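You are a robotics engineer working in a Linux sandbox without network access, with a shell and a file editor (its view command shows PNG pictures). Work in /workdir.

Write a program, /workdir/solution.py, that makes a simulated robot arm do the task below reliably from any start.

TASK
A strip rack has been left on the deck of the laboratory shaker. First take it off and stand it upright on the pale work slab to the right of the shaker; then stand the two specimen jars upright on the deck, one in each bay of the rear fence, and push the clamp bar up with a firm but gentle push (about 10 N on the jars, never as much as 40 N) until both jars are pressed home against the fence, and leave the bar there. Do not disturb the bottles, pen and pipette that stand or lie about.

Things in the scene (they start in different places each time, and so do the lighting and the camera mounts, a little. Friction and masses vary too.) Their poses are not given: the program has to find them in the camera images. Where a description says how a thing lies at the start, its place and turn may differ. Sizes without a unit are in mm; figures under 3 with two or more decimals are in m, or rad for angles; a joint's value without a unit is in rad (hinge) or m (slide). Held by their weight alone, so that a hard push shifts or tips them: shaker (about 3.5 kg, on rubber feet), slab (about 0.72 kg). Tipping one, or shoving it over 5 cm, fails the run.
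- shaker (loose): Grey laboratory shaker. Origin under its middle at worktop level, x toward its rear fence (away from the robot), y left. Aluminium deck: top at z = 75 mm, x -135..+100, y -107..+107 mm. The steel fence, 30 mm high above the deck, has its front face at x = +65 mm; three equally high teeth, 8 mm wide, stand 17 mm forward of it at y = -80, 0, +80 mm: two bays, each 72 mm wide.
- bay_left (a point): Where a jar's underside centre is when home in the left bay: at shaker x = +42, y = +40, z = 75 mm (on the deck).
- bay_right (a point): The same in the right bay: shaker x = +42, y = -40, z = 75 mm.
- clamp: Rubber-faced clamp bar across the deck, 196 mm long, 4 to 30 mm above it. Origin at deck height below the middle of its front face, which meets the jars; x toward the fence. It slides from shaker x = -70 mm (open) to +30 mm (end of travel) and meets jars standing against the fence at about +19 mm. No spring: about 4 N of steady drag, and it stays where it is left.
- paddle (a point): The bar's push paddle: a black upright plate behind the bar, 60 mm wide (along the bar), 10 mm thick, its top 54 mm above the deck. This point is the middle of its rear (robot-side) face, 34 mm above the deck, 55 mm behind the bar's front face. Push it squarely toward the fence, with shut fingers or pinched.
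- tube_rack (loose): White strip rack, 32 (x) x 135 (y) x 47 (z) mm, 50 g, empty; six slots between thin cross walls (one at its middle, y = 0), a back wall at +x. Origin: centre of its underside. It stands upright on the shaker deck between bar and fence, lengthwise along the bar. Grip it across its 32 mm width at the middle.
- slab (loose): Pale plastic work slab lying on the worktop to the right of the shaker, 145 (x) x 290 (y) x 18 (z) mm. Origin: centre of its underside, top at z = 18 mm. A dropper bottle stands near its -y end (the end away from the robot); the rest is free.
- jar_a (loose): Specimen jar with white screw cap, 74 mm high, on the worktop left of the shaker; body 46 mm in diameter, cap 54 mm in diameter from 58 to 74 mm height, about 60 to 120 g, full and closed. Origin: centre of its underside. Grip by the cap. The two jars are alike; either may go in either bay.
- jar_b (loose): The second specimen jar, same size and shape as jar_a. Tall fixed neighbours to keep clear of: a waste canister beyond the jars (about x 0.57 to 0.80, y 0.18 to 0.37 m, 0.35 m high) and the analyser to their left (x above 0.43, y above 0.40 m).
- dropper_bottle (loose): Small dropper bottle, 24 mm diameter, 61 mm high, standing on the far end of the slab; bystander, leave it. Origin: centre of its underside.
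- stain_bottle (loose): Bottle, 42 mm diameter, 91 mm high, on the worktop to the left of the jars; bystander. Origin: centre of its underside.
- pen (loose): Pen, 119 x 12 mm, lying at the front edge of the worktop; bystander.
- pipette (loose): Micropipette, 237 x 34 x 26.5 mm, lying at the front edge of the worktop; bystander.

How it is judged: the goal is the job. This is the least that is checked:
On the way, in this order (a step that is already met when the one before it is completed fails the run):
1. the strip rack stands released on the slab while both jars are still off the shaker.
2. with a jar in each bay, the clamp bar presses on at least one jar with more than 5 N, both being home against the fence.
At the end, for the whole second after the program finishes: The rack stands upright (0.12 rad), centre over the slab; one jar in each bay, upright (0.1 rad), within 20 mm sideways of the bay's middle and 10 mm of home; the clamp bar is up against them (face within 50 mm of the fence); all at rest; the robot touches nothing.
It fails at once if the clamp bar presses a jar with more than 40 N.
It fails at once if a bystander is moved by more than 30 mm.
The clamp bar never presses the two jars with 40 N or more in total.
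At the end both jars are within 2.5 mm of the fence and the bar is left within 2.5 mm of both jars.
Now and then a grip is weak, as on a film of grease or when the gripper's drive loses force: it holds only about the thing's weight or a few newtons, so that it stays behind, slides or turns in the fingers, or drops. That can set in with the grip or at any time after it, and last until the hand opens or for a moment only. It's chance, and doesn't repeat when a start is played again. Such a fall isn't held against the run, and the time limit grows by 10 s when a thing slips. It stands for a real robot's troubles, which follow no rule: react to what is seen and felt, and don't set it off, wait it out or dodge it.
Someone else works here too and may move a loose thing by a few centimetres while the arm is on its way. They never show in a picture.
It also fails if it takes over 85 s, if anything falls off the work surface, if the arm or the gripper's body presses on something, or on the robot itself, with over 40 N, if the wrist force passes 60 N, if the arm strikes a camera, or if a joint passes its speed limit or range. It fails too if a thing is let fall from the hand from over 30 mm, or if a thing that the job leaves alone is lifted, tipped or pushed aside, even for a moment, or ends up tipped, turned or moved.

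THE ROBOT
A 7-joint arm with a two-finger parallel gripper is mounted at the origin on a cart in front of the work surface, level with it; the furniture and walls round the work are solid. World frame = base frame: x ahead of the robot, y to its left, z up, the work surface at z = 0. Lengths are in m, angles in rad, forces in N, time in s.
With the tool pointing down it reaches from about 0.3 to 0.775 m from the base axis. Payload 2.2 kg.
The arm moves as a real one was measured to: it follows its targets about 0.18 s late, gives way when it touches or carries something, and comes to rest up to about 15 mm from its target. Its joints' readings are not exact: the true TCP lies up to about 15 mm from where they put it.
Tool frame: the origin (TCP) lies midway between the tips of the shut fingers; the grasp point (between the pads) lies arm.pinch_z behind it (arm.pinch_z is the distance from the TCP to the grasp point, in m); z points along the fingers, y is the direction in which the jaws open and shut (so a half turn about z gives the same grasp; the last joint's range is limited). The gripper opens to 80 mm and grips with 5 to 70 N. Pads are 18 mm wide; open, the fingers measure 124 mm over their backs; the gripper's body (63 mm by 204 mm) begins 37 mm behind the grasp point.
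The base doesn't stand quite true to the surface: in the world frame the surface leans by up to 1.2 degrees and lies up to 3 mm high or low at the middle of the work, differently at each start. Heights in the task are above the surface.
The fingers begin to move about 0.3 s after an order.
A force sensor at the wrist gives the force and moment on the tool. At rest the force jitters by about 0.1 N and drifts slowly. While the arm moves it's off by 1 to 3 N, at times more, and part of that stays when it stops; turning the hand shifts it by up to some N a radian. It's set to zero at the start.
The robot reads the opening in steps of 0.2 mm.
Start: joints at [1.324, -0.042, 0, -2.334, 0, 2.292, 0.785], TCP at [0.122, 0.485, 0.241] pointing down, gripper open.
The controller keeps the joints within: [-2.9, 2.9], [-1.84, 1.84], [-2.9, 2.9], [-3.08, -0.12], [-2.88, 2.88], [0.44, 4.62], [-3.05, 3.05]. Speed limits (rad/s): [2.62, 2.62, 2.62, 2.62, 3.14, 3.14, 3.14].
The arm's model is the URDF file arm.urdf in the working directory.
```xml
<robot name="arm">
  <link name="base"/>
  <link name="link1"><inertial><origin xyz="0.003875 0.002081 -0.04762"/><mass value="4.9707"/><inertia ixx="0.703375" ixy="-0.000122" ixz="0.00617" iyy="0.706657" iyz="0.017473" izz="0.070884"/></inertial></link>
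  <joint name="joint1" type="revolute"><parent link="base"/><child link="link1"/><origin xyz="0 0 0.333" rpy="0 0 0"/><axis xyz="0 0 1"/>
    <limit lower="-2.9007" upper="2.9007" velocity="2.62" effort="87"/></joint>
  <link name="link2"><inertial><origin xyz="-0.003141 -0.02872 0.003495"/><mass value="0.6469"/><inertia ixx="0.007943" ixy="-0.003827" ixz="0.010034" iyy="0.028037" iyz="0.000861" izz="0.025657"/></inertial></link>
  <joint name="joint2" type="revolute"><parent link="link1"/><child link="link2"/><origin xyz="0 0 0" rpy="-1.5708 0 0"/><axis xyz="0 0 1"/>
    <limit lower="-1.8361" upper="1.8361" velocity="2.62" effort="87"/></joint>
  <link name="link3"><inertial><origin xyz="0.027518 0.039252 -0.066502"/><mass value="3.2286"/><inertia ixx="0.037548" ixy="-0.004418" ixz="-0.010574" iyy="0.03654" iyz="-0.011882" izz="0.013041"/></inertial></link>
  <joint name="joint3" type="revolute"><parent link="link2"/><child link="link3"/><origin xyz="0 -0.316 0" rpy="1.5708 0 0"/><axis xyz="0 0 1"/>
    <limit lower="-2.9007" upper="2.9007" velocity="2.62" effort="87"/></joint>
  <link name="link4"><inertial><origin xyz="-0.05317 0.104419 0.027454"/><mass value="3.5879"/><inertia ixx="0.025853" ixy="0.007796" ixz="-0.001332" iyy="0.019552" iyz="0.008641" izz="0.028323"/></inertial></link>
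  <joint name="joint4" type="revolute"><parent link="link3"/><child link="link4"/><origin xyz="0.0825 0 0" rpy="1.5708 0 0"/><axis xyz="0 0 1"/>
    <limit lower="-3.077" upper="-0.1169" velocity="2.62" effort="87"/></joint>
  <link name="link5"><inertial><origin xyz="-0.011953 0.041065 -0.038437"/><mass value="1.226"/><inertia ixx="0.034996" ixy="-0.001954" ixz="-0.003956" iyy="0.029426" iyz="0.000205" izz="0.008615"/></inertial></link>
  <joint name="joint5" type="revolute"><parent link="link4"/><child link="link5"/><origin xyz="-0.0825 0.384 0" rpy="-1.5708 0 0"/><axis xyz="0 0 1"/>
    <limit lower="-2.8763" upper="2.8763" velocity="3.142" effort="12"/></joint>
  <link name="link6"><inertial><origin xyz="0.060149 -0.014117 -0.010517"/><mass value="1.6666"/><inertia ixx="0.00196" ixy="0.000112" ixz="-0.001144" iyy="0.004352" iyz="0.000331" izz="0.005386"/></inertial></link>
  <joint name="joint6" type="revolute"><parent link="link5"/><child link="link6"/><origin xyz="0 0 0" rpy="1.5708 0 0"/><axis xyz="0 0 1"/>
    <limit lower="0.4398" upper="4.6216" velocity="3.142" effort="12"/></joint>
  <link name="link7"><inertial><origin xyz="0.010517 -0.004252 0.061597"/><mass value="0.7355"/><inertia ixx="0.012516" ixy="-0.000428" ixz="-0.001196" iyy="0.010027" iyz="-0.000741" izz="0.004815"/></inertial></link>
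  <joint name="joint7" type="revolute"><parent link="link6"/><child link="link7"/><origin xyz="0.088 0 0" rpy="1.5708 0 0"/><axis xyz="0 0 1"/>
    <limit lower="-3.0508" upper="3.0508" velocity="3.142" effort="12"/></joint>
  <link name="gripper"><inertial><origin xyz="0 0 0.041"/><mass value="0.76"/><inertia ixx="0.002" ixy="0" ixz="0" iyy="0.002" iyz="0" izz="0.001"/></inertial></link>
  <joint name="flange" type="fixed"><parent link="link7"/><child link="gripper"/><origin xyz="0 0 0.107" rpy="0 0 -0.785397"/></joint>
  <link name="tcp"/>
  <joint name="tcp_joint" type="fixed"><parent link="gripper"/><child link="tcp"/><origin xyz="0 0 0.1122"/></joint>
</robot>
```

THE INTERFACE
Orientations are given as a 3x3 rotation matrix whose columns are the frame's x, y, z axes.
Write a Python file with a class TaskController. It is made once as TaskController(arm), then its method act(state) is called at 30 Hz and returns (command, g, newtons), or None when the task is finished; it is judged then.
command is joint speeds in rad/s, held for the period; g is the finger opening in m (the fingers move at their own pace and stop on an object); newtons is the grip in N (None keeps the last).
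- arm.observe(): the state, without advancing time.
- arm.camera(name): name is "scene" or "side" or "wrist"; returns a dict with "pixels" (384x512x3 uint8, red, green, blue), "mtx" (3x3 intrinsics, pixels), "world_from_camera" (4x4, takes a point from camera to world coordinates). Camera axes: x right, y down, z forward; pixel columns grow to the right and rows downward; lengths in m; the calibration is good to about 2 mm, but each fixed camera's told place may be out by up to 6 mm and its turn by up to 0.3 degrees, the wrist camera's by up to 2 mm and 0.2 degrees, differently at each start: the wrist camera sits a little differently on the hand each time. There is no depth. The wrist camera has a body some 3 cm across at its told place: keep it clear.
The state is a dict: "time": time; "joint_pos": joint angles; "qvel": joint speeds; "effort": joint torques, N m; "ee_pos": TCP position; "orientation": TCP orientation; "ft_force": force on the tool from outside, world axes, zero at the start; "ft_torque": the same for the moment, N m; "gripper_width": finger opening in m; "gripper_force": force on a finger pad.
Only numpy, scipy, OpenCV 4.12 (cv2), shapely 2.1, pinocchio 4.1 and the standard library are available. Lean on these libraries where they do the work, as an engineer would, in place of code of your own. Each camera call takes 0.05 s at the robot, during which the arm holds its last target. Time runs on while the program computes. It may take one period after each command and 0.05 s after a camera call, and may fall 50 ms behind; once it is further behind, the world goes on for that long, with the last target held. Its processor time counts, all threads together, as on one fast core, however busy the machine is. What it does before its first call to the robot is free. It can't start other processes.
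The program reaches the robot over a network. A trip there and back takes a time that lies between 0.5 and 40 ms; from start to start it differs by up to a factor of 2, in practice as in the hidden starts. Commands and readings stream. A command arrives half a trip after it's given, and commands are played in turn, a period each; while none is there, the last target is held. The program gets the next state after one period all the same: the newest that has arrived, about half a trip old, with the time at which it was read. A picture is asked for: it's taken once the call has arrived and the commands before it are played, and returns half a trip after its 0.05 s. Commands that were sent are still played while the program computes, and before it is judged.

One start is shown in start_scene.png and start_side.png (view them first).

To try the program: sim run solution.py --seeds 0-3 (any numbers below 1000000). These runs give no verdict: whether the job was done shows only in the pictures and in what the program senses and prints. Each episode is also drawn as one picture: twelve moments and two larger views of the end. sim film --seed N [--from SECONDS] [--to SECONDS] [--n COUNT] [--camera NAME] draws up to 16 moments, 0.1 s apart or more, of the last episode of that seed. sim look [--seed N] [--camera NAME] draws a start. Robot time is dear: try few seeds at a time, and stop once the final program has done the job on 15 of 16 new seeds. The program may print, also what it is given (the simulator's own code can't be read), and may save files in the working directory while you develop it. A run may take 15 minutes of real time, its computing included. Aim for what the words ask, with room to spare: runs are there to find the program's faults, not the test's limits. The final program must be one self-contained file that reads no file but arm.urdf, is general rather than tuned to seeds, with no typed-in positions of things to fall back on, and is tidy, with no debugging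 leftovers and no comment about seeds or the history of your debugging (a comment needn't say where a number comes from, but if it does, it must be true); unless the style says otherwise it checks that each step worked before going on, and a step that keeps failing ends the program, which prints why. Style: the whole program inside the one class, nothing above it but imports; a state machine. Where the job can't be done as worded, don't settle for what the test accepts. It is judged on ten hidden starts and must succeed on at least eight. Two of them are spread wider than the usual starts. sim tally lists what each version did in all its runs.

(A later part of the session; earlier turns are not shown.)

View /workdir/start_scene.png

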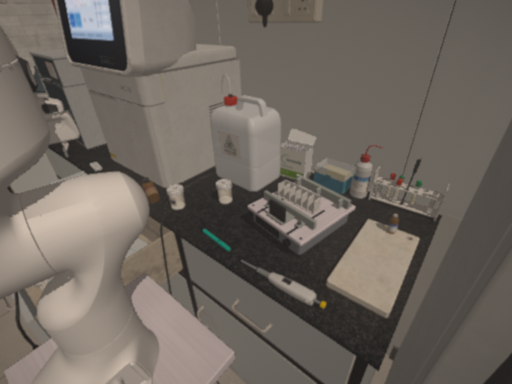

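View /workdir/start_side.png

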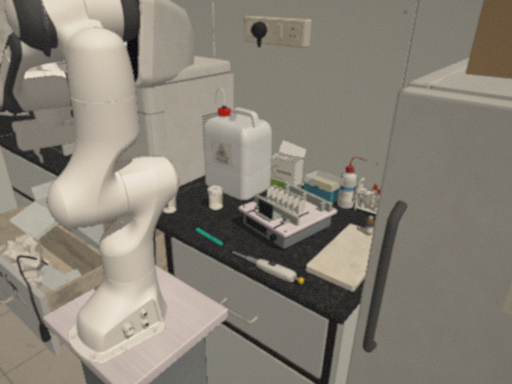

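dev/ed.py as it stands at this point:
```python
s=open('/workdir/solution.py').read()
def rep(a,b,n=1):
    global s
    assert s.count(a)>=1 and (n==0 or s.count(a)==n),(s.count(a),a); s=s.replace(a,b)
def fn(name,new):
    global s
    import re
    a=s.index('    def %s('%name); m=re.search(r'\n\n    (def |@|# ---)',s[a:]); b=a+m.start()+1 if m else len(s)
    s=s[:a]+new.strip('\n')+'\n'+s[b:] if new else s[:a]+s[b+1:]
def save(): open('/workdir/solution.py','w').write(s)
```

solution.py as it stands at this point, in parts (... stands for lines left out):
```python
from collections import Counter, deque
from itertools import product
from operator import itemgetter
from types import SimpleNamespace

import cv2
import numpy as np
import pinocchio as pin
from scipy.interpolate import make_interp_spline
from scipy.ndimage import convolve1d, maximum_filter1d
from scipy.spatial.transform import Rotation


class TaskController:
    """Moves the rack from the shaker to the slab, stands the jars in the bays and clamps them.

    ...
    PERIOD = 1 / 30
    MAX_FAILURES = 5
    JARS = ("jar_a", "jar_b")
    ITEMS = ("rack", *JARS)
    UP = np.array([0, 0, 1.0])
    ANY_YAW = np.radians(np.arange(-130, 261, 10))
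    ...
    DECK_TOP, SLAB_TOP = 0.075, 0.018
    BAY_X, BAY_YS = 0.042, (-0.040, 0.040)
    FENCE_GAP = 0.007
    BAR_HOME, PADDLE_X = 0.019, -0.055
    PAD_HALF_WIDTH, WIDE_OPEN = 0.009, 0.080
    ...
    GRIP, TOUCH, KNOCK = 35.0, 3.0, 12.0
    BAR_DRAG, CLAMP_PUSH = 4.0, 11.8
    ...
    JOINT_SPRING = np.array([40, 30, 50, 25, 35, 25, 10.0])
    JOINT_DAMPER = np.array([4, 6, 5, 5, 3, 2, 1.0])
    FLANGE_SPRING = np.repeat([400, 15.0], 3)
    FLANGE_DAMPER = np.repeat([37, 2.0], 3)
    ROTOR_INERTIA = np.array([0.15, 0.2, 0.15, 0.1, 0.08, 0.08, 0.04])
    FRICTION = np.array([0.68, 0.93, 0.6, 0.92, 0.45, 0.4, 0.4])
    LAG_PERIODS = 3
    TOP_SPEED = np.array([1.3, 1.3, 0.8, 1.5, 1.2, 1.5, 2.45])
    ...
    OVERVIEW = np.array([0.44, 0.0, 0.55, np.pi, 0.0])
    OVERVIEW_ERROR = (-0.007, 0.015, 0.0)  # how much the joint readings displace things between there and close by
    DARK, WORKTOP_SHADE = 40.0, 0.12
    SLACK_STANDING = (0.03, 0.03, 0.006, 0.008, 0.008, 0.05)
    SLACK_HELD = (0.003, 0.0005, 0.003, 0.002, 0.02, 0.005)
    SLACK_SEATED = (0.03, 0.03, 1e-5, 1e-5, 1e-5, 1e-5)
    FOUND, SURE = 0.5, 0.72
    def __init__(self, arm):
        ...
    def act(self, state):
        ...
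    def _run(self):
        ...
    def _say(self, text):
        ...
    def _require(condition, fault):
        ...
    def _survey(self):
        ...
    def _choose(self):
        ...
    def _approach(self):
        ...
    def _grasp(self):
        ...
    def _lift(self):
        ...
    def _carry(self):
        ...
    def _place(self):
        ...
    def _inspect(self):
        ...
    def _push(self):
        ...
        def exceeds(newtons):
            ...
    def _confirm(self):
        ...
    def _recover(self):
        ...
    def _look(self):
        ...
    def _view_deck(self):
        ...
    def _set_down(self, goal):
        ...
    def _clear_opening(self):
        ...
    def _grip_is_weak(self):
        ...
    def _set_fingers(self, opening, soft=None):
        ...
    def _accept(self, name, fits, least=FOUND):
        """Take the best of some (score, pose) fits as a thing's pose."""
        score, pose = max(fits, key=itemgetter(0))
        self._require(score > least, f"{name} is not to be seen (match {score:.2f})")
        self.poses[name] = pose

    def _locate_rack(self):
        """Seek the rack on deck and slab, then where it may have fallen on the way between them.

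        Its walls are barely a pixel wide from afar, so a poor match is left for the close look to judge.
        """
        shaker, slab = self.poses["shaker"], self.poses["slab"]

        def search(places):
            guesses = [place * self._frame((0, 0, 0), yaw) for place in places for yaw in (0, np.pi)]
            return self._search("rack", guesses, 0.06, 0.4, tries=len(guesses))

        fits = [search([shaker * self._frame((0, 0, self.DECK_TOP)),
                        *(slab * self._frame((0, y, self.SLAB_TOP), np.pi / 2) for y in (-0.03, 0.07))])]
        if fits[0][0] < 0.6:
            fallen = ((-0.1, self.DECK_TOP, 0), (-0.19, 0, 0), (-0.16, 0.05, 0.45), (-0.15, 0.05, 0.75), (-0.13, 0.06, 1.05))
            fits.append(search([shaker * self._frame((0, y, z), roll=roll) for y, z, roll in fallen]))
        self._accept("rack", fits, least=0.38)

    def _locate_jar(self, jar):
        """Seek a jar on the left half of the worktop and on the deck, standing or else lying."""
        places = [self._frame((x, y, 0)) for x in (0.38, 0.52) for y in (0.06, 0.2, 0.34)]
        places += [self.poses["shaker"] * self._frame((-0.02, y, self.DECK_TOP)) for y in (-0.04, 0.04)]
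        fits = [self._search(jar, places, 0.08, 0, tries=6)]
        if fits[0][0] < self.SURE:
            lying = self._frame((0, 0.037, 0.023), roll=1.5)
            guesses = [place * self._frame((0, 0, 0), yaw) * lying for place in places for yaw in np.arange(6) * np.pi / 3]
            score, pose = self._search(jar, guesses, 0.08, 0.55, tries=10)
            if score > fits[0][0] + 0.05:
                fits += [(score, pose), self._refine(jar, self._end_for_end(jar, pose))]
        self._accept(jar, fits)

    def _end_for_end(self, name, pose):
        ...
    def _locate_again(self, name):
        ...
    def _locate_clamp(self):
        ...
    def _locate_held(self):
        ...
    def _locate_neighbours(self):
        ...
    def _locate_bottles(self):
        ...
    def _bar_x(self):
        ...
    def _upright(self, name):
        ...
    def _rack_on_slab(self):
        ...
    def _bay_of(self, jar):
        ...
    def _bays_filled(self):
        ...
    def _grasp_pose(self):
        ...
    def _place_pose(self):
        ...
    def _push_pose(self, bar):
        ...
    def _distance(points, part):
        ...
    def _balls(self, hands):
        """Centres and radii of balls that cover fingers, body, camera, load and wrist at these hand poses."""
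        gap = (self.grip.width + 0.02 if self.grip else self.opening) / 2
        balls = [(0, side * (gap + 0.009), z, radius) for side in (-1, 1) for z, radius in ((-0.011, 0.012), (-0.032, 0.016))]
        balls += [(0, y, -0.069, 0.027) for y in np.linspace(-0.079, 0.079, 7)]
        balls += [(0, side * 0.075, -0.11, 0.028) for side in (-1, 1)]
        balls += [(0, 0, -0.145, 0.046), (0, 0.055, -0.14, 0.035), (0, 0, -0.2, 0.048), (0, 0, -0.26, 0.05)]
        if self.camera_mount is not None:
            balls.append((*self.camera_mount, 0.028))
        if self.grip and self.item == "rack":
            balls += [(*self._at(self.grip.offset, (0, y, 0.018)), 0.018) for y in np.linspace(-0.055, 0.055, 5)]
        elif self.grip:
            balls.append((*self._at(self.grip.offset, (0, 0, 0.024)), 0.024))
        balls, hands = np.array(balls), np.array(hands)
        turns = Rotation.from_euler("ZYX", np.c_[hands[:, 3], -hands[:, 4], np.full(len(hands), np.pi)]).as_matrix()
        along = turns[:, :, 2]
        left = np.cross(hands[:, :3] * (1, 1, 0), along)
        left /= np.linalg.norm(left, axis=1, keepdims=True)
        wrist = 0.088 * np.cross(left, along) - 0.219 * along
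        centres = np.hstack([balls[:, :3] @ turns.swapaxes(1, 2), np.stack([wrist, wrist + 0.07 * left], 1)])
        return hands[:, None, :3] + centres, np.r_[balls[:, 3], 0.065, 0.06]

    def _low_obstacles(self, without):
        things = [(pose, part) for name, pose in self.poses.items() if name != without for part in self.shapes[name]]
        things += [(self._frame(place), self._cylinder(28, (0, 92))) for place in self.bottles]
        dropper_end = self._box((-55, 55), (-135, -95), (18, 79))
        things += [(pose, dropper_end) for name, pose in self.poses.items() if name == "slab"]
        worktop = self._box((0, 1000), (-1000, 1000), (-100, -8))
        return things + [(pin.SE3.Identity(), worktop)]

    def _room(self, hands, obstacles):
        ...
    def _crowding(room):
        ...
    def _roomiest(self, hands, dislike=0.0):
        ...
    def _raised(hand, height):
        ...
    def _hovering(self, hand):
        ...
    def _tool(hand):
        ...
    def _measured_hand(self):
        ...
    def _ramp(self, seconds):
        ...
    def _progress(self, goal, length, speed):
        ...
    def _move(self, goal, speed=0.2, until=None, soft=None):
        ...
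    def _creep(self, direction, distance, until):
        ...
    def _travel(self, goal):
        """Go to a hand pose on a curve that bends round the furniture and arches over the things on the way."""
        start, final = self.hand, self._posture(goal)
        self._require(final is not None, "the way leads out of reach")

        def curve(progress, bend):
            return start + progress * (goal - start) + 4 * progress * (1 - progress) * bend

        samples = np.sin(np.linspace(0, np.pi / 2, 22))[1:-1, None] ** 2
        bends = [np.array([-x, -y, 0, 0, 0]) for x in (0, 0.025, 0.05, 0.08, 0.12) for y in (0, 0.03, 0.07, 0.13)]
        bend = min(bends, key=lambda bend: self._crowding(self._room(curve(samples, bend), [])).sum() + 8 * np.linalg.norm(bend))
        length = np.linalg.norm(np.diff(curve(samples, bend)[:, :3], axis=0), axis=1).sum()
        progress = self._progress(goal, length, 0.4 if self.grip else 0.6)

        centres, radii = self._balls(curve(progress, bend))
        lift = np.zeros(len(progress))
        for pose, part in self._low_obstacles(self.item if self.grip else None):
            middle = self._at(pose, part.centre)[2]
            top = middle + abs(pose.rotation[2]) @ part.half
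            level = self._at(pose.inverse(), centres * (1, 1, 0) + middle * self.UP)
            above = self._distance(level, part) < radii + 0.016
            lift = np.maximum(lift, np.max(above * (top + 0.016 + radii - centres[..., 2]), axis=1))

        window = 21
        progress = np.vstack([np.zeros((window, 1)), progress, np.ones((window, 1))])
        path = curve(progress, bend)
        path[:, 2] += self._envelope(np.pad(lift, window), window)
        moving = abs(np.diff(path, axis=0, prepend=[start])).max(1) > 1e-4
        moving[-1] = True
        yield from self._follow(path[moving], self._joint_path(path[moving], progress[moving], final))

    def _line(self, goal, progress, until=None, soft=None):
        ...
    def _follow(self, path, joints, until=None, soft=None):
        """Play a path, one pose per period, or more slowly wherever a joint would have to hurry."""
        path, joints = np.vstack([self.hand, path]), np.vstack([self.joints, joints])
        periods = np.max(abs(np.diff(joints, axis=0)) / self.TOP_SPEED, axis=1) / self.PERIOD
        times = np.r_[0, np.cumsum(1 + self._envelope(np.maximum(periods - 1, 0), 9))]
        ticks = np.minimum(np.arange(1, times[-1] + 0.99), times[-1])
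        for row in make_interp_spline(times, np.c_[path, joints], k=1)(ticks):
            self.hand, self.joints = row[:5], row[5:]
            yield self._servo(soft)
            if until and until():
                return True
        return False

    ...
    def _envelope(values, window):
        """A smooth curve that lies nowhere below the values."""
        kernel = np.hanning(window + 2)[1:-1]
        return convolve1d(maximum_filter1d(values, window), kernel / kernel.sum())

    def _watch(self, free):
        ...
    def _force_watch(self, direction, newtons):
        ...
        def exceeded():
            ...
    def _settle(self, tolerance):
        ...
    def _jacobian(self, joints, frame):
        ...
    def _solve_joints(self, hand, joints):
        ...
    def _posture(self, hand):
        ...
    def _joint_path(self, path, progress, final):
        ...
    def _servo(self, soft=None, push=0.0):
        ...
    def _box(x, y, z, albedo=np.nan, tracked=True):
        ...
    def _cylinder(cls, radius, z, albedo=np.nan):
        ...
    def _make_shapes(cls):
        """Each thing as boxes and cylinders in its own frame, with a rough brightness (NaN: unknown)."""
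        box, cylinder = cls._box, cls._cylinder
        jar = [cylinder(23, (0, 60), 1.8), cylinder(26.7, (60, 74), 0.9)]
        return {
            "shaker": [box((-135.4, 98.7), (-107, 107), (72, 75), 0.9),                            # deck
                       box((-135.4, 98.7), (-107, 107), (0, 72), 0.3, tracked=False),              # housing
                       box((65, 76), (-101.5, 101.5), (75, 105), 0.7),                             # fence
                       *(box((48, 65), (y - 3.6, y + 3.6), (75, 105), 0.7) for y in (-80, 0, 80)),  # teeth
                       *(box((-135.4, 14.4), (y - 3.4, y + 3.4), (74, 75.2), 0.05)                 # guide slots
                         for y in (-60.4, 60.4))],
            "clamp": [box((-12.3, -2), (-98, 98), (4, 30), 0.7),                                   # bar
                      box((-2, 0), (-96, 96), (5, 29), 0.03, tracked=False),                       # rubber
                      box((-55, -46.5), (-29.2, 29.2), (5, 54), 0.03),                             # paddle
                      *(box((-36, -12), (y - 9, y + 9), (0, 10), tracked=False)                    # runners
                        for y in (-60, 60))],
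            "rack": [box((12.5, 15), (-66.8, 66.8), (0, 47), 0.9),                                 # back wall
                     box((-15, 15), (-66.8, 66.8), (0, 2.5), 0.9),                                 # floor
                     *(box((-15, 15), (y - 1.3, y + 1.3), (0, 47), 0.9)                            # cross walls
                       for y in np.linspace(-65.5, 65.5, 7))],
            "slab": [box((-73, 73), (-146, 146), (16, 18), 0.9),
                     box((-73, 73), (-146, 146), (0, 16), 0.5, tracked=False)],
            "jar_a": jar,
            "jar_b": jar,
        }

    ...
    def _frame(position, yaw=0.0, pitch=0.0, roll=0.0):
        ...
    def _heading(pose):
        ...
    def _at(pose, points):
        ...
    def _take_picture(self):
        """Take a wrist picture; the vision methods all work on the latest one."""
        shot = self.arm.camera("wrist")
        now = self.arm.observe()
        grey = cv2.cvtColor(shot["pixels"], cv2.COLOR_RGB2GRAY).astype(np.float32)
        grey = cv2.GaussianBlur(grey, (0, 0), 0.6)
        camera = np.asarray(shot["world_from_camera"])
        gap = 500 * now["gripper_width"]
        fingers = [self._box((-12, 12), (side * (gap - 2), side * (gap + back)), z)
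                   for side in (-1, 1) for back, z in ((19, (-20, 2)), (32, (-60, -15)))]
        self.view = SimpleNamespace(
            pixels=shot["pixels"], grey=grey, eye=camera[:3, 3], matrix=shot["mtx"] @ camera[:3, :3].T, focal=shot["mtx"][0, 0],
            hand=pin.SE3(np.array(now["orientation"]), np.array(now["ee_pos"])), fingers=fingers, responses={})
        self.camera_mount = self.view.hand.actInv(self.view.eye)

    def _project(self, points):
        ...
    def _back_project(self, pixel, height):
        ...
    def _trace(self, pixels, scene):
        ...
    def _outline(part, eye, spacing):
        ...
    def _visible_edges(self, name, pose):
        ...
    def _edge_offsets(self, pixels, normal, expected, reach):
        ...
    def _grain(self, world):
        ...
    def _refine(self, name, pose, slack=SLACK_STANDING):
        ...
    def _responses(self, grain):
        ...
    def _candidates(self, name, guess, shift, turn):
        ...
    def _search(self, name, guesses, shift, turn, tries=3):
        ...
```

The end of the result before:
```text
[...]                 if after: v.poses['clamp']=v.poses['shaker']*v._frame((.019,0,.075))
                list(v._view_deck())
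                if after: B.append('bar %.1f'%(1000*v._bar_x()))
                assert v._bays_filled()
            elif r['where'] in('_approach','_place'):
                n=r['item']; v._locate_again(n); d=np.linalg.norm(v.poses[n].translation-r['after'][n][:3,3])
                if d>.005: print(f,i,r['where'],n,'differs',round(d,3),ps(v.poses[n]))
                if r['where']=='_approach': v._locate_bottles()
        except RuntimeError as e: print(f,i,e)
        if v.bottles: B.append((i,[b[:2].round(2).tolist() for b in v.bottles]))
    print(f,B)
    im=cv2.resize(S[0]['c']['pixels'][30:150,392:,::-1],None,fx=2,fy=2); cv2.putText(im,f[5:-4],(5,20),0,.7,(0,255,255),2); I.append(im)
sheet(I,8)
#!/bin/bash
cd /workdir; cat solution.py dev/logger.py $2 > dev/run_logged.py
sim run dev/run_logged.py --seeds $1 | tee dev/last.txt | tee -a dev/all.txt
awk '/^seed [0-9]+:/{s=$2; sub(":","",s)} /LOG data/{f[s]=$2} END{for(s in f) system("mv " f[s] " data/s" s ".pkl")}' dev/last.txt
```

```bash
cd /workdir/dev && export OMP_NUM_THREADS=1 && cat view.py && cat > t7.py <<'EOF'
from view import *
import glob
for s in (11,3):
    L,S,M=pickle.load(open(f'data/s{s}.pkl','rb'))
    r=S[1]; v=ctl(r,'before'); print(s,r['where'],r['o']['ee_pos'])
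    v._locate_again('shaker'); 
    try:
        v._locate_again('rack'); print(ps(v.poses['rack']), r['after']['rack'][:3,3], v._refine('rack',v.poses['rack'])[0])
    except RuntimeError as e: print(e)
I=[]
for s in (14,15,16,22,5,7):
    L,S,M=pickle.load(open(f'data/s{s}.pkl','rb'))
    for i,r in enumerate(S):
        if i==0 or (r['where']=='_approach' and r['item']!='rack' and len(I)%3):
            im=r['c']['pixels'][:,:,::-1].copy(); cv2.putText(im,f'{s} {i}',(5,20),0,.7,(0,255,255),2); I.append(im)
    while len(I)%3: I.append(I[-1]*0)
sheet(I,3)
EOF
python3 t7.py
```

View /workdir/pics/o.png

```text
import sys; sys.path.insert(0,'/workdir')
import os; os.chdir('/workdir')
from util import *
import pinocchio as pin, time
from types import SimpleNamespace
import solution
class Arm:
    pinch_z=.0088
    def camera(s,n): return s.c
    def observe(s): return s.o
def load(seed): return pickle.load(open('data/s%s.pkl'%seed,'rb'))
def ctl(r,which='after'):
    v=solution.TaskController(Arm()); v.arm.c=r['c']; v.arm.o=r['o']; v.state=r['o']; v._take_picture(); v.item=r['item']
    v.poses={k:pin.SE3(p) for k,p in r[which].items()}; return v
def ps(p):
    p=pin.SE3(p); return '%s %s'%((p.translation*1000).round(1),np.degrees(pin.rpy.matrixToRpy(p.rotation)).round(1))
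def draw(v,k=1.25,txt=''):
    im=cv2.resize(v.arm.c['pixels'][...,::-1],None,fx=k,fy=k,interpolation=cv2.INTER_CUBIC)
    for n,p in v.poses.items():
        P,N,E=v._visible_edges(n,p)
        if len(P)==0: continue
        px=v._project(v._at(p,P)); o,w=v._edge_offsets(px,N*v._grain(v._at(p,P)),E,2)
        for a,oo,ww in zip(px,o,w): cv2.circle(im,tuple(((a+.5)*k).astype(int)),1,(0,200,0) if ww>.5 and abs(oo)<1.2 else (0,0,255),-1)
    for b in v.bottles: cv2.circle(im,tuple(np.clip(v._project(b+(0,0,.055))*k,-9999,9999).astype(int)),8,(255,0,255),2)
    cv2.putText(im,txt,(5,18),0,.55,(0,255,255),2)
    return im
def sheet(I,n=3):
    while len(I)%n: I.append(I[0]*0)
    cv2.imwrite('pics/o.png',np.vstack([np.hstack(I[i:i+n]) for i in range(0,len(I),n)]))
if __name__=='__main__':
    L,S,M=load(sys.argv[1]); idx=eval(sys.argv[2]) if len(sys.argv)>2 else range(len(S)); I=[]
    for i in idx:
        r=S[i]; v=ctl(r); v.bottles=r.get('bottles',[]); t='%d %.1f %s %s'%(i,r['o']['time'],r['where'],r['item']); print(t,'w=%.1f'%(r['o']['gripper_width']*1000),ps(v.view.hand))
        for n,p in r['after'].items():
            sc=[f[1] for f in r['fits'] if f[0]==n]
            if sc: print('    ',n,np.round(sc,2),ps(p))
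        I.append(draw(v,1.25 if len(idx)<10 else .95,txt=t))
    sheet(I,3 if len(idx)<10 else 4)
11 _approach [ 0.613  -0.0572  0.1754]
[612.8 -65.4  76.9] [  1.7   1.2 174.7] [ 0.616  -0.0647  0.0781] 0.8433624788990869
3 _approach [ 0.5928 -0.0889  0.1606]
[582.3 -74.6  77.2] [-0.7 -2.8 -5.6] [ 0.5813 -0.0763  0.0735] 0.5822428977204613
```

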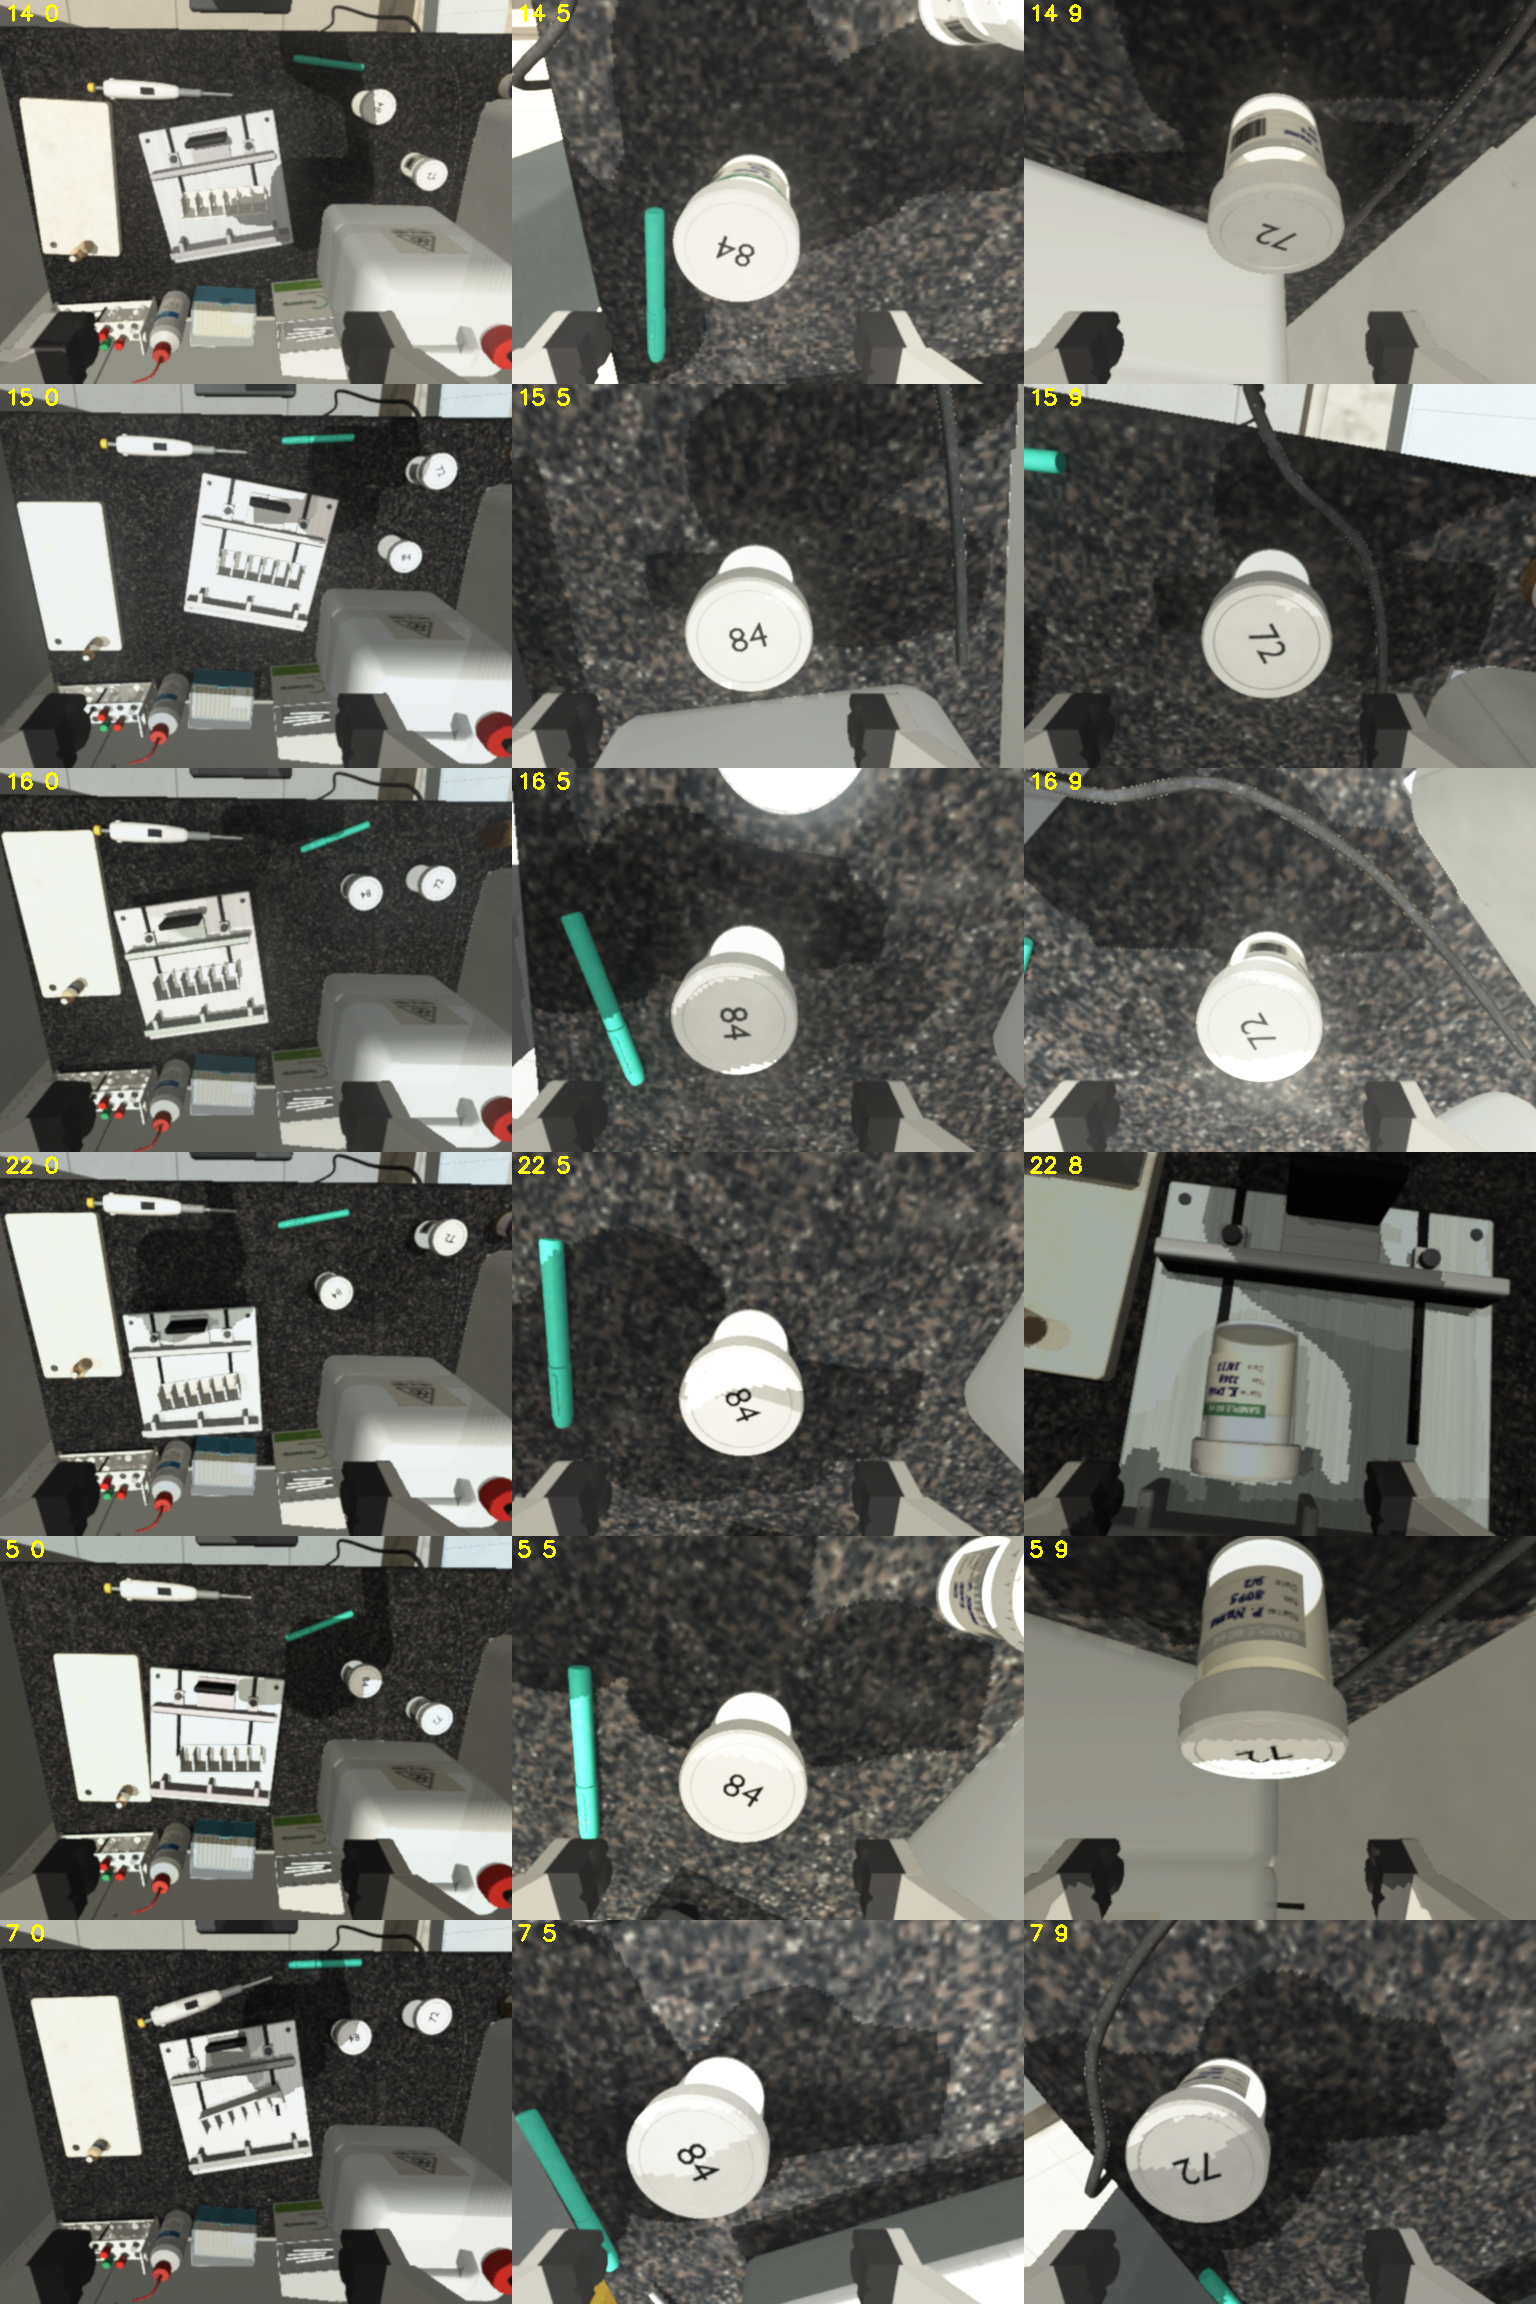

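```bash
cd /workdir/dev && export OMP_NUM_THREADS=1 && python3 - <<'EOF'
from ed import *
rep('''        things = [(pose, part) for name, pose in self.poses.items() if name != without for part in self.shapes[name]]
''','''        """What the hand can pass over, with the strip left of the overview where a bottle may stand unseen."""
        things = [(pose, part) for name, pose in self.poses.items() if name != without for part in self.shapes[name]]
''')
rep('''        worktop = self._box((0, 1000), (-1000, 1000), (-100, -8))
        return things + [(pin.SE3.Identity(), worktop)]
''','''        worktop, unseen = self._box((0, 1000), (-1000, 1000), (-100, -8)), self._box((300, 420), (408, 600), (0, 92))
        return things + [(pin.SE3.Identity(), part) for part in (worktop, unseen)]
''')
rep('''box((-135.4, 98.7), (-107, 107), (72, 75), 0.9),                            # deck''','''box((-135.4, 98.7), (-107, 107), (72, 75), 0.9),                             # deck''')
save()
EOF
cd /workdir; python3 - <<'EOF'
import re,ast
s=open('solution.py').read()
L=s.split('\n')
a=next(i for i,l in enumerate(L) if '"shaker": [box' in l); b=next(i for i,l in enumerate(L) if '"slab": [box' in l)
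for i in range(a,b):
    if '  # ' in L[i]:
        c,k=L[i].split('  # '); L[i]=c.rstrip().ljust(98)+'  # '+k
s='\n'.join(L); open('solution.py','w').write(s)
print('\n'.join(L[a:b]))
for n in set(re.findall(r'def (\w+)',s))|set(re.findall(r'\b[A-Z][A-Z_]{2,}\b',s))|{'Counter','deque','product','itemgetter','make_interp_spline','convolve1d','maximum_filter1d','Rotation'}:
    if len(re.findall(r'\b'+n+r'\b',s))<2: print('once',n)
print([(i+1,len(l)) for i,l in enumerate(L) if len(l)>120])
EOF
cd dev; python3 plantest.py 0 200 | tail -8
```

```text
            "shaker": [box((-135.4, 98.7), (-107, 107), (72, 75), 0.9),                             # deck
                       box((-135.4, 98.7), (-107, 107), (0, 72), 0.3, tracked=False),               # housing
                       box((65, 76), (-101.5, 101.5), (75, 105), 0.7),                              # fence
                       *(box((48, 65), (y - 3.6, y + 3.6), (75, 105), 0.7) for y in (-80, 0, 80)),  # teeth
                       *(box((-135.4, 14.4), (y - 3.4, y + 3.4), (74, 75.2), 0.05)                  # guide slots
                         for y in (-60.4, 60.4))],
            "clamp": [box((-12.3, -2), (-98, 98), (4, 30), 0.7),                                    # bar
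                      box((-2, 0), (-96, 96), (5, 29), 0.03, tracked=False),                        # rubber
                      box((-55, -46.5), (-29.2, 29.2), (5, 54), 0.03),                              # paddle
                      *(box((-36, -12), (y - 9, y + 9), (0, 10), tracked=False)                     # runners
                        for y in (-60, 60))],
            "rack": [box((12.5, 15), (-66.8, 66.8), (0, 47), 0.9),                                  # back wall
                     box((-15, 15), (-66.8, 66.8), (0, 2.5), 0.9),                                  # floor
                     *(box((-15, 15), (y - 1.3, y + 1.3), (0, 47), 0.9)                             # cross walls
                       for y in np.linspace(-65.5, 65.5, 7))],
once LUT
once MORPH_OPEN
once __init__
once ZYX
once act
once LOCAL_WORLD_ALIGNED
once CC_STAT_AREA
once INTER_CUBIC
once BORDER_REPLICATE
[(363, 125), (374, 123), (531, 126), (631, 129), (864, 128)]
multiprocessing.pool.RemoteTraceback: 
"""
Traceback (most recent call last):
  File "/workdir/dev/plantest.py", line 55, in run
    for _ in s.machine:
             ^^^^^^^^^
  File "/workdir/solution.py", line 101, in _run
    step = yield from step()
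           ^^^^^^^^^^^^^^^^^
  File "/workdir/solution.py", line 221, in _inspect
    yield from self._view_deck()
  File "/workdir/solution.py", line 304, in _view_deck
    self._locate_clamp()
    ~~~~~~~~~~~~~~~~~~^^
  File "/workdir/solution.py", line 408, in _locate_clamp
    self._accept("clamp", [self._search("clamp", guesses, 0.022, 0)])
                           ~~~~~~~~~~~~^^^^^^^^^^^^^^^^^^^^^^^^^^^^
  File "/workdir/solution.py", line 1036, in _search
    coarse = [(score, pose) for guess in guesses for score, pose in self._candidates(name, guess, shift, turn)
                                                                    ~~~~~~~~~~~~~~~~^^^^^^^^^^^^^^^^^^^^^^^^^^
  File "/workdir/solution.py", line 1005, in _candidates
    points, normal, _ = self._visible_edges(name, guess)
                        ~~~~~~~~~~~~~~~~~~~^^^^^^^^^^^^^
  File "/workdir/solution.py", line 926, in _visible_edges
    eye = pose.actInv(self.view.eye)
                      ^^^^^^^^^^^^^
AttributeError: 'NoneType' object has no attribute 'eye'
"""

The above exception was the direct cause of the following exception:

Traceback (most recent call last):
  File "/workdir/dev/plantest.py", line 60, in <module>
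    mode=int(sys.argv[1]); R=Pool(4).map(run,[(i,mode) for i in range(int(sys.argv[2]))]); bad=0
                             ~~~~~~~~~~~^^^^^^^^^^^^^^^^^^^^^^^^^^^^^^^^^^^^^^^^^^^^^^^^^
AttributeError: 'NoneType' object has no attribute 'eye'
```

```bash
cd /workdir/dev && export OMP_NUM_THREADS=1 && python3 - <<'EOF'
from ed import *
rep('''            fallen = ((-0.1, self.DECK_TOP, 0), (-0.19, 0, 0), (-0.16, 0.05, 0.45), (-0.15, 0.05, 0.75), (-0.13, 0.06, 1.05))
            fits.append(search([shaker * self._frame((0, y, z), roll=roll) for y, z, roll in fallen]))
''','''            level = [(-0.1, self.DECK_TOP, 0), (-0.19, 0, 0)]
            leaning = [(-0.16, 0.05, 0.45), (-0.15, 0.05, 0.75), (-0.13, 0.06, 1.05)]
            fits.append(search([shaker * self._frame((0, y, z), roll=roll) for y, z, roll in level + leaning]))
''')
rep('''            lying = self._frame((0, 0.037, 0.023), roll=1.5)
            guesses = [place * self._frame((0, 0, 0), yaw) * lying for place in places for yaw in np.arange(6) * np.pi / 3]
''','''            lying, yaws = self._frame((0, 0.037, 0.023), roll=1.5), np.arange(6) * np.pi / 3
            guesses = [place * self._frame((0, 0, 0), yaw) * lying for place in places for yaw in yaws]
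''')
rep('''        balls = [(0, side * (gap + 0.009), z, radius) for side in (-1, 1) for z, radius in ((-0.011, 0.012), (-0.032, 0.016))]
''','''        balls = [(0, side * (gap + 0.009), z, radius)
                 for side in (-1, 1) for z, radius in ((-0.011, 0.012), (-0.032, 0.016))]
''')
rep('''        bend = min(bends, key=lambda bend: self._crowding(self._room(curve(samples, bend), [])).sum() + 8 * np.linalg.norm(bend))
''','''        costs = [self._crowding(self._room(curve(samples, way), [])).sum() + 8 * np.linalg.norm(way) for way in bends]
        bend = bends[np.argmin(costs)]
''')
rep('''            pixels=shot["pixels"], grey=grey, eye=camera[:3, 3], matrix=shot["mtx"] @ camera[:3, :3].T, focal=shot["mtx"][0, 0],
            hand=pin.SE3(np.array(now["orientation"]), np.array(now["ee_pos"])), fingers=fingers, responses={})
''','''            pixels=shot["pixels"], grey=grey, responses={},
            eye=camera[:3, 3], matrix=shot["mtx"] @ camera[:3, :3].T, focal=shot["mtx"][0, 0],
            hand=pin.SE3(np.array(now["orientation"]), np.array(now["ee_pos"])), fingers=fingers)
''')
save()
EOF
cat plantest.py; cat logger.py
```

```text
from view import *
from multiprocessing import Pool
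B=solution.TaskController
class K(B):
    """kinematic stand-in: perfect tracking and perception"""
    def _say(s,t): s.msg.append(t)
    def _take_picture(s): s.camera_mount=np.array([.0804,.0126,-.0918])
    def _survey(s):
        yield from s._travel(s.OVERVIEW); s._take_picture()
        if not s.poses: s.poses=dict(s.true); s.bottles=s.tb
        return s._choose
    def _choose(s):
        r=yield from B._choose(s)
        if s.item in s.JARS and s.lie is not None and s.lie[0]==sum(s._bay_of(j) is not None for j in s.JARS):
            s.poses[s.item]=s.lie[1](s); s.lie=None; return s._survey
        return r
    def _locate_again(s,n): pass
    def _locate_neighbours(s): pass
    def _locate_held(s): return 0,0
    def _set_fingers(s,o,soft=None):
        s.opening=o; s.state['gripper_width']=o or (.031 if s.item=='rack' else .053)
        if not o: s.picks.append(np.degrees(s.hand[3:]).round().tolist())
        for _ in range(18): yield s._servo()
    def _set_down(s,g):
        s.floor=g[2]; s.picks.append(np.degrees(s.hand[3:]).round().tolist()); yield from B._set_down(s,g); s.floor=-1
    def _push(s):
        s.opening=0; yield from s._travel(s._raised(s._push_pose(-.08),.045)); yield from s._move(s._push_pose(-.08)); yield from s._move(s._push_pose(.019),speed=.04); yield from s._move(s._push_pose(0)); yield from s._view_deck(); s.msg.append('done')
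    def _servo(s,soft=None,push=0):
        s.trail.append(s.hand); T=s._tool(s.hand); s.Q.append(s.joints)
        s.state.update(time=s.state['time']+1/30,ee_pos=T.translation,orientation=T.rotation,ft_force=np.array([0,0,4. if s.hand[2]<s.floor else 0]))
        if len(s.Q)%3==0 and s.poses:
            c,r=s._balls([s.hand]); 
            for key,obs in (('furn',[(pin.SE3.Identity(),p) for p in s.furniture]),('low',[(p,q) for p,q in s._low_obstacles(s.item)[:-1]])):
                d=np.min([s._distance(s._at(p.inverse(),c[0]),q) for p,q in obs],0)-r
                if s.grip and key=='low': d[18:-2]=1
                if d.min()<s.room[key][0]: s.room[key]=(round(d.min(),3),int(d.argmin()),s.item)
        return 0
def run(a):
    seed,mode=a; g=np.random.default_rng(seed); U=g.uniform; s=K(Arm()); F=s._frame; s.msg=[]; s.Q=[]; s.floor=-1; s.room=dict(furn=(1,),low=(1,)); s.picks=[]
    while 1:
        sh=F((U(.51,.66),U(-.08,.04),0),U(-.26,.26)); sl=F((U(.47,.66),U(-.32,-.21),0),1.57+U(-.07,.07)); J=[np.array([U(.34,.56),U(.14,.36),0]) for _ in 'ab']; b=np.array([U(.35,.39),U(.41,.48),0])
        C=s._at(sh,[(x,y,0) for x in(-.135,.1) for y in(-.11,.11)])
        if C[3,1]<.15 and C[:,1].min()>sl.translation[1]+.08 and np.linalg.norm(J[0]-J[1])>.085 and all(s._distance(sh.actInv(j),s.shapes['shaker'][1])>.06 and np.linalg.norm(j-b)>.085 for j in J): break
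    s.true=dict(shaker=sh,clamp=sh*F((-.064,0,.075)),slab=sl,rack=sh*F((U(-.01,.005),U(-.03,.03),.075),U(-.1,.1)+np.pi*g.integers(2)),jar_a=F(J[0]),jar_b=F(J[1])); s.tb=[b]
    def lie(s):
        o=[j for j in s.JARS if j!=s.item][0]
        for _ in range(1000):
            p=s.poses[s.item].translation; p=p+U(0,1)*(sh.translation-p)+np.r_[U(-.04,.04,2),0]
            if s._distance(sh.actInv(p),s.shapes['shaker'][1])>.045 and p[0]<.56 and np.linalg.norm(p-s.poses[o].translation)>.07: break
        y=U(0,6.28); s.msg.append('lie %s %d'%(p.round(2),np.degrees(y)))
        return F(p,y)*pin.SE3(pin.rpy.rpyToMatrix(0,1.5,0),np.array([-.037,0,.023]))
    s.lie=(g.integers(2),lie) if mode else None
    q=np.array([1.324,-0.042,0,-2.334,0,2.292,0.785]); pin.framesForwardKinematics(s.model,s.data,q); T=s.data.oMf[s.tcp]
    s.state=dict(time=0,joint_pos=q,qvel=q*0,ee_pos=T.translation.copy(),orientation=T.rotation.copy(),ft_force=np.zeros(3),gripper_width=.08,gripper_force=35)
    for _ in s.machine:
        if s.state['time']>120: break
    Q=np.array(s.Q)
    return seed,round(s.state['time']),s.room,[m for m in s.msg if 'placed' not in m][:3],s.picks,(abs(np.diff(Q,2,axis=0)[3:]).max()*900).round(),Q[:,0].min().round(2),np.round([*sh.translation[:2],*J[0][:2],*J[1][:2]],2).tolist(),s.msg[-1]=='done'
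if __name__=='__main__':
    mode=int(sys.argv[1]); R=Pool(4).map(run,[(i,mode) for i in range(int(sys.argv[2]))]); bad=0
    for r in R:
        if bad>=14: break
        if len(r[3])>1+mode or not r[-1] or r[1]>58 or min(v[0] for v in r[2].values())<.001 or r[5]>25: print(str(r).replace('np.float64','')); bad+=1
    print('flagged',bad,'done',sum(r[-1] for r in R),'time',np.percentile([r[1] for r in R],[50,90,100]),'acc',np.percentile([r[5] for r in R],[50,90,100]),'q1',min(r[6] for r in R))


import pickle as _pk, time as _tm, traceback as _tb, sys as _sys
_Base=TaskController
class TaskController(_Base):
    def __init__(s,arm):
        super().__init__(arm); s.L=[]; s.S=[]; s.M=[]
    def _say(s,t): s.M.append((s.state['time'],t)); super()._say(t)
    def _take_picture(s):
        if s.S: s.S[-1].setdefault('after',{k:v.homogeneous for k,v in s.poses.items()})
        arm=s.arm; rec={}
        class P:
            def camera(_,n): rec['c']=arm.camera(n); return rec['c']
            def observe(_): rec['o']=arm.observe(); return rec['o']
        s.arm=P(); super()._take_picture(); s.arm=arm
        rec.update(before={k:v.homogeneous for k,v in s.poses.items()},item=s.item,where=_sys._getframe(2).f_code.co_name,held=s.grip and s.grip.offset.homogeneous,fits=[])
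        s.S.append(rec)
    def _refine(s,n,*a,**k):
        r=super()._refine(n,*a,**k); s.S[-1]['fits'].append((n,r[0],r[1].homogeneous)); return r
    def act(s,st):
        try: r=super().act(st)
        except Exception: _tb.print_exc(file=_sys.stdout); r=None
        if s.S and 'after' not in s.S[-1]: s.S[-1].update(after={k:v.homogeneous for k,v in s.poses.items()},bottles=list(s.bottles))
        if s.grip and st['gripper_force']<20 and not hasattr(s.grip,'told'): s.grip.told=1; s._say('(dev) weak grip felt')
        g=s.machine; w=[]
        while g is not None and hasattr(g,'gi_code'): w.append(g.gi_code.co_name); g=g.gi_yieldfrom
        s.L.append((st,s.hand.copy(),s.opening,'/'.join(w[1:3]),bool(s.grip),s.item))
        if r is None or (st['time']>84 and len(s.L)%120==0):
            s.fn=getattr(s,'fn','data/r%d.pkl'%(int(_tm.time()*1000)%10**8)); _pk.dump((s.L,s.S,s.M),open(s.fn,'wb')); print('LOG',s.fn)
        return r
```

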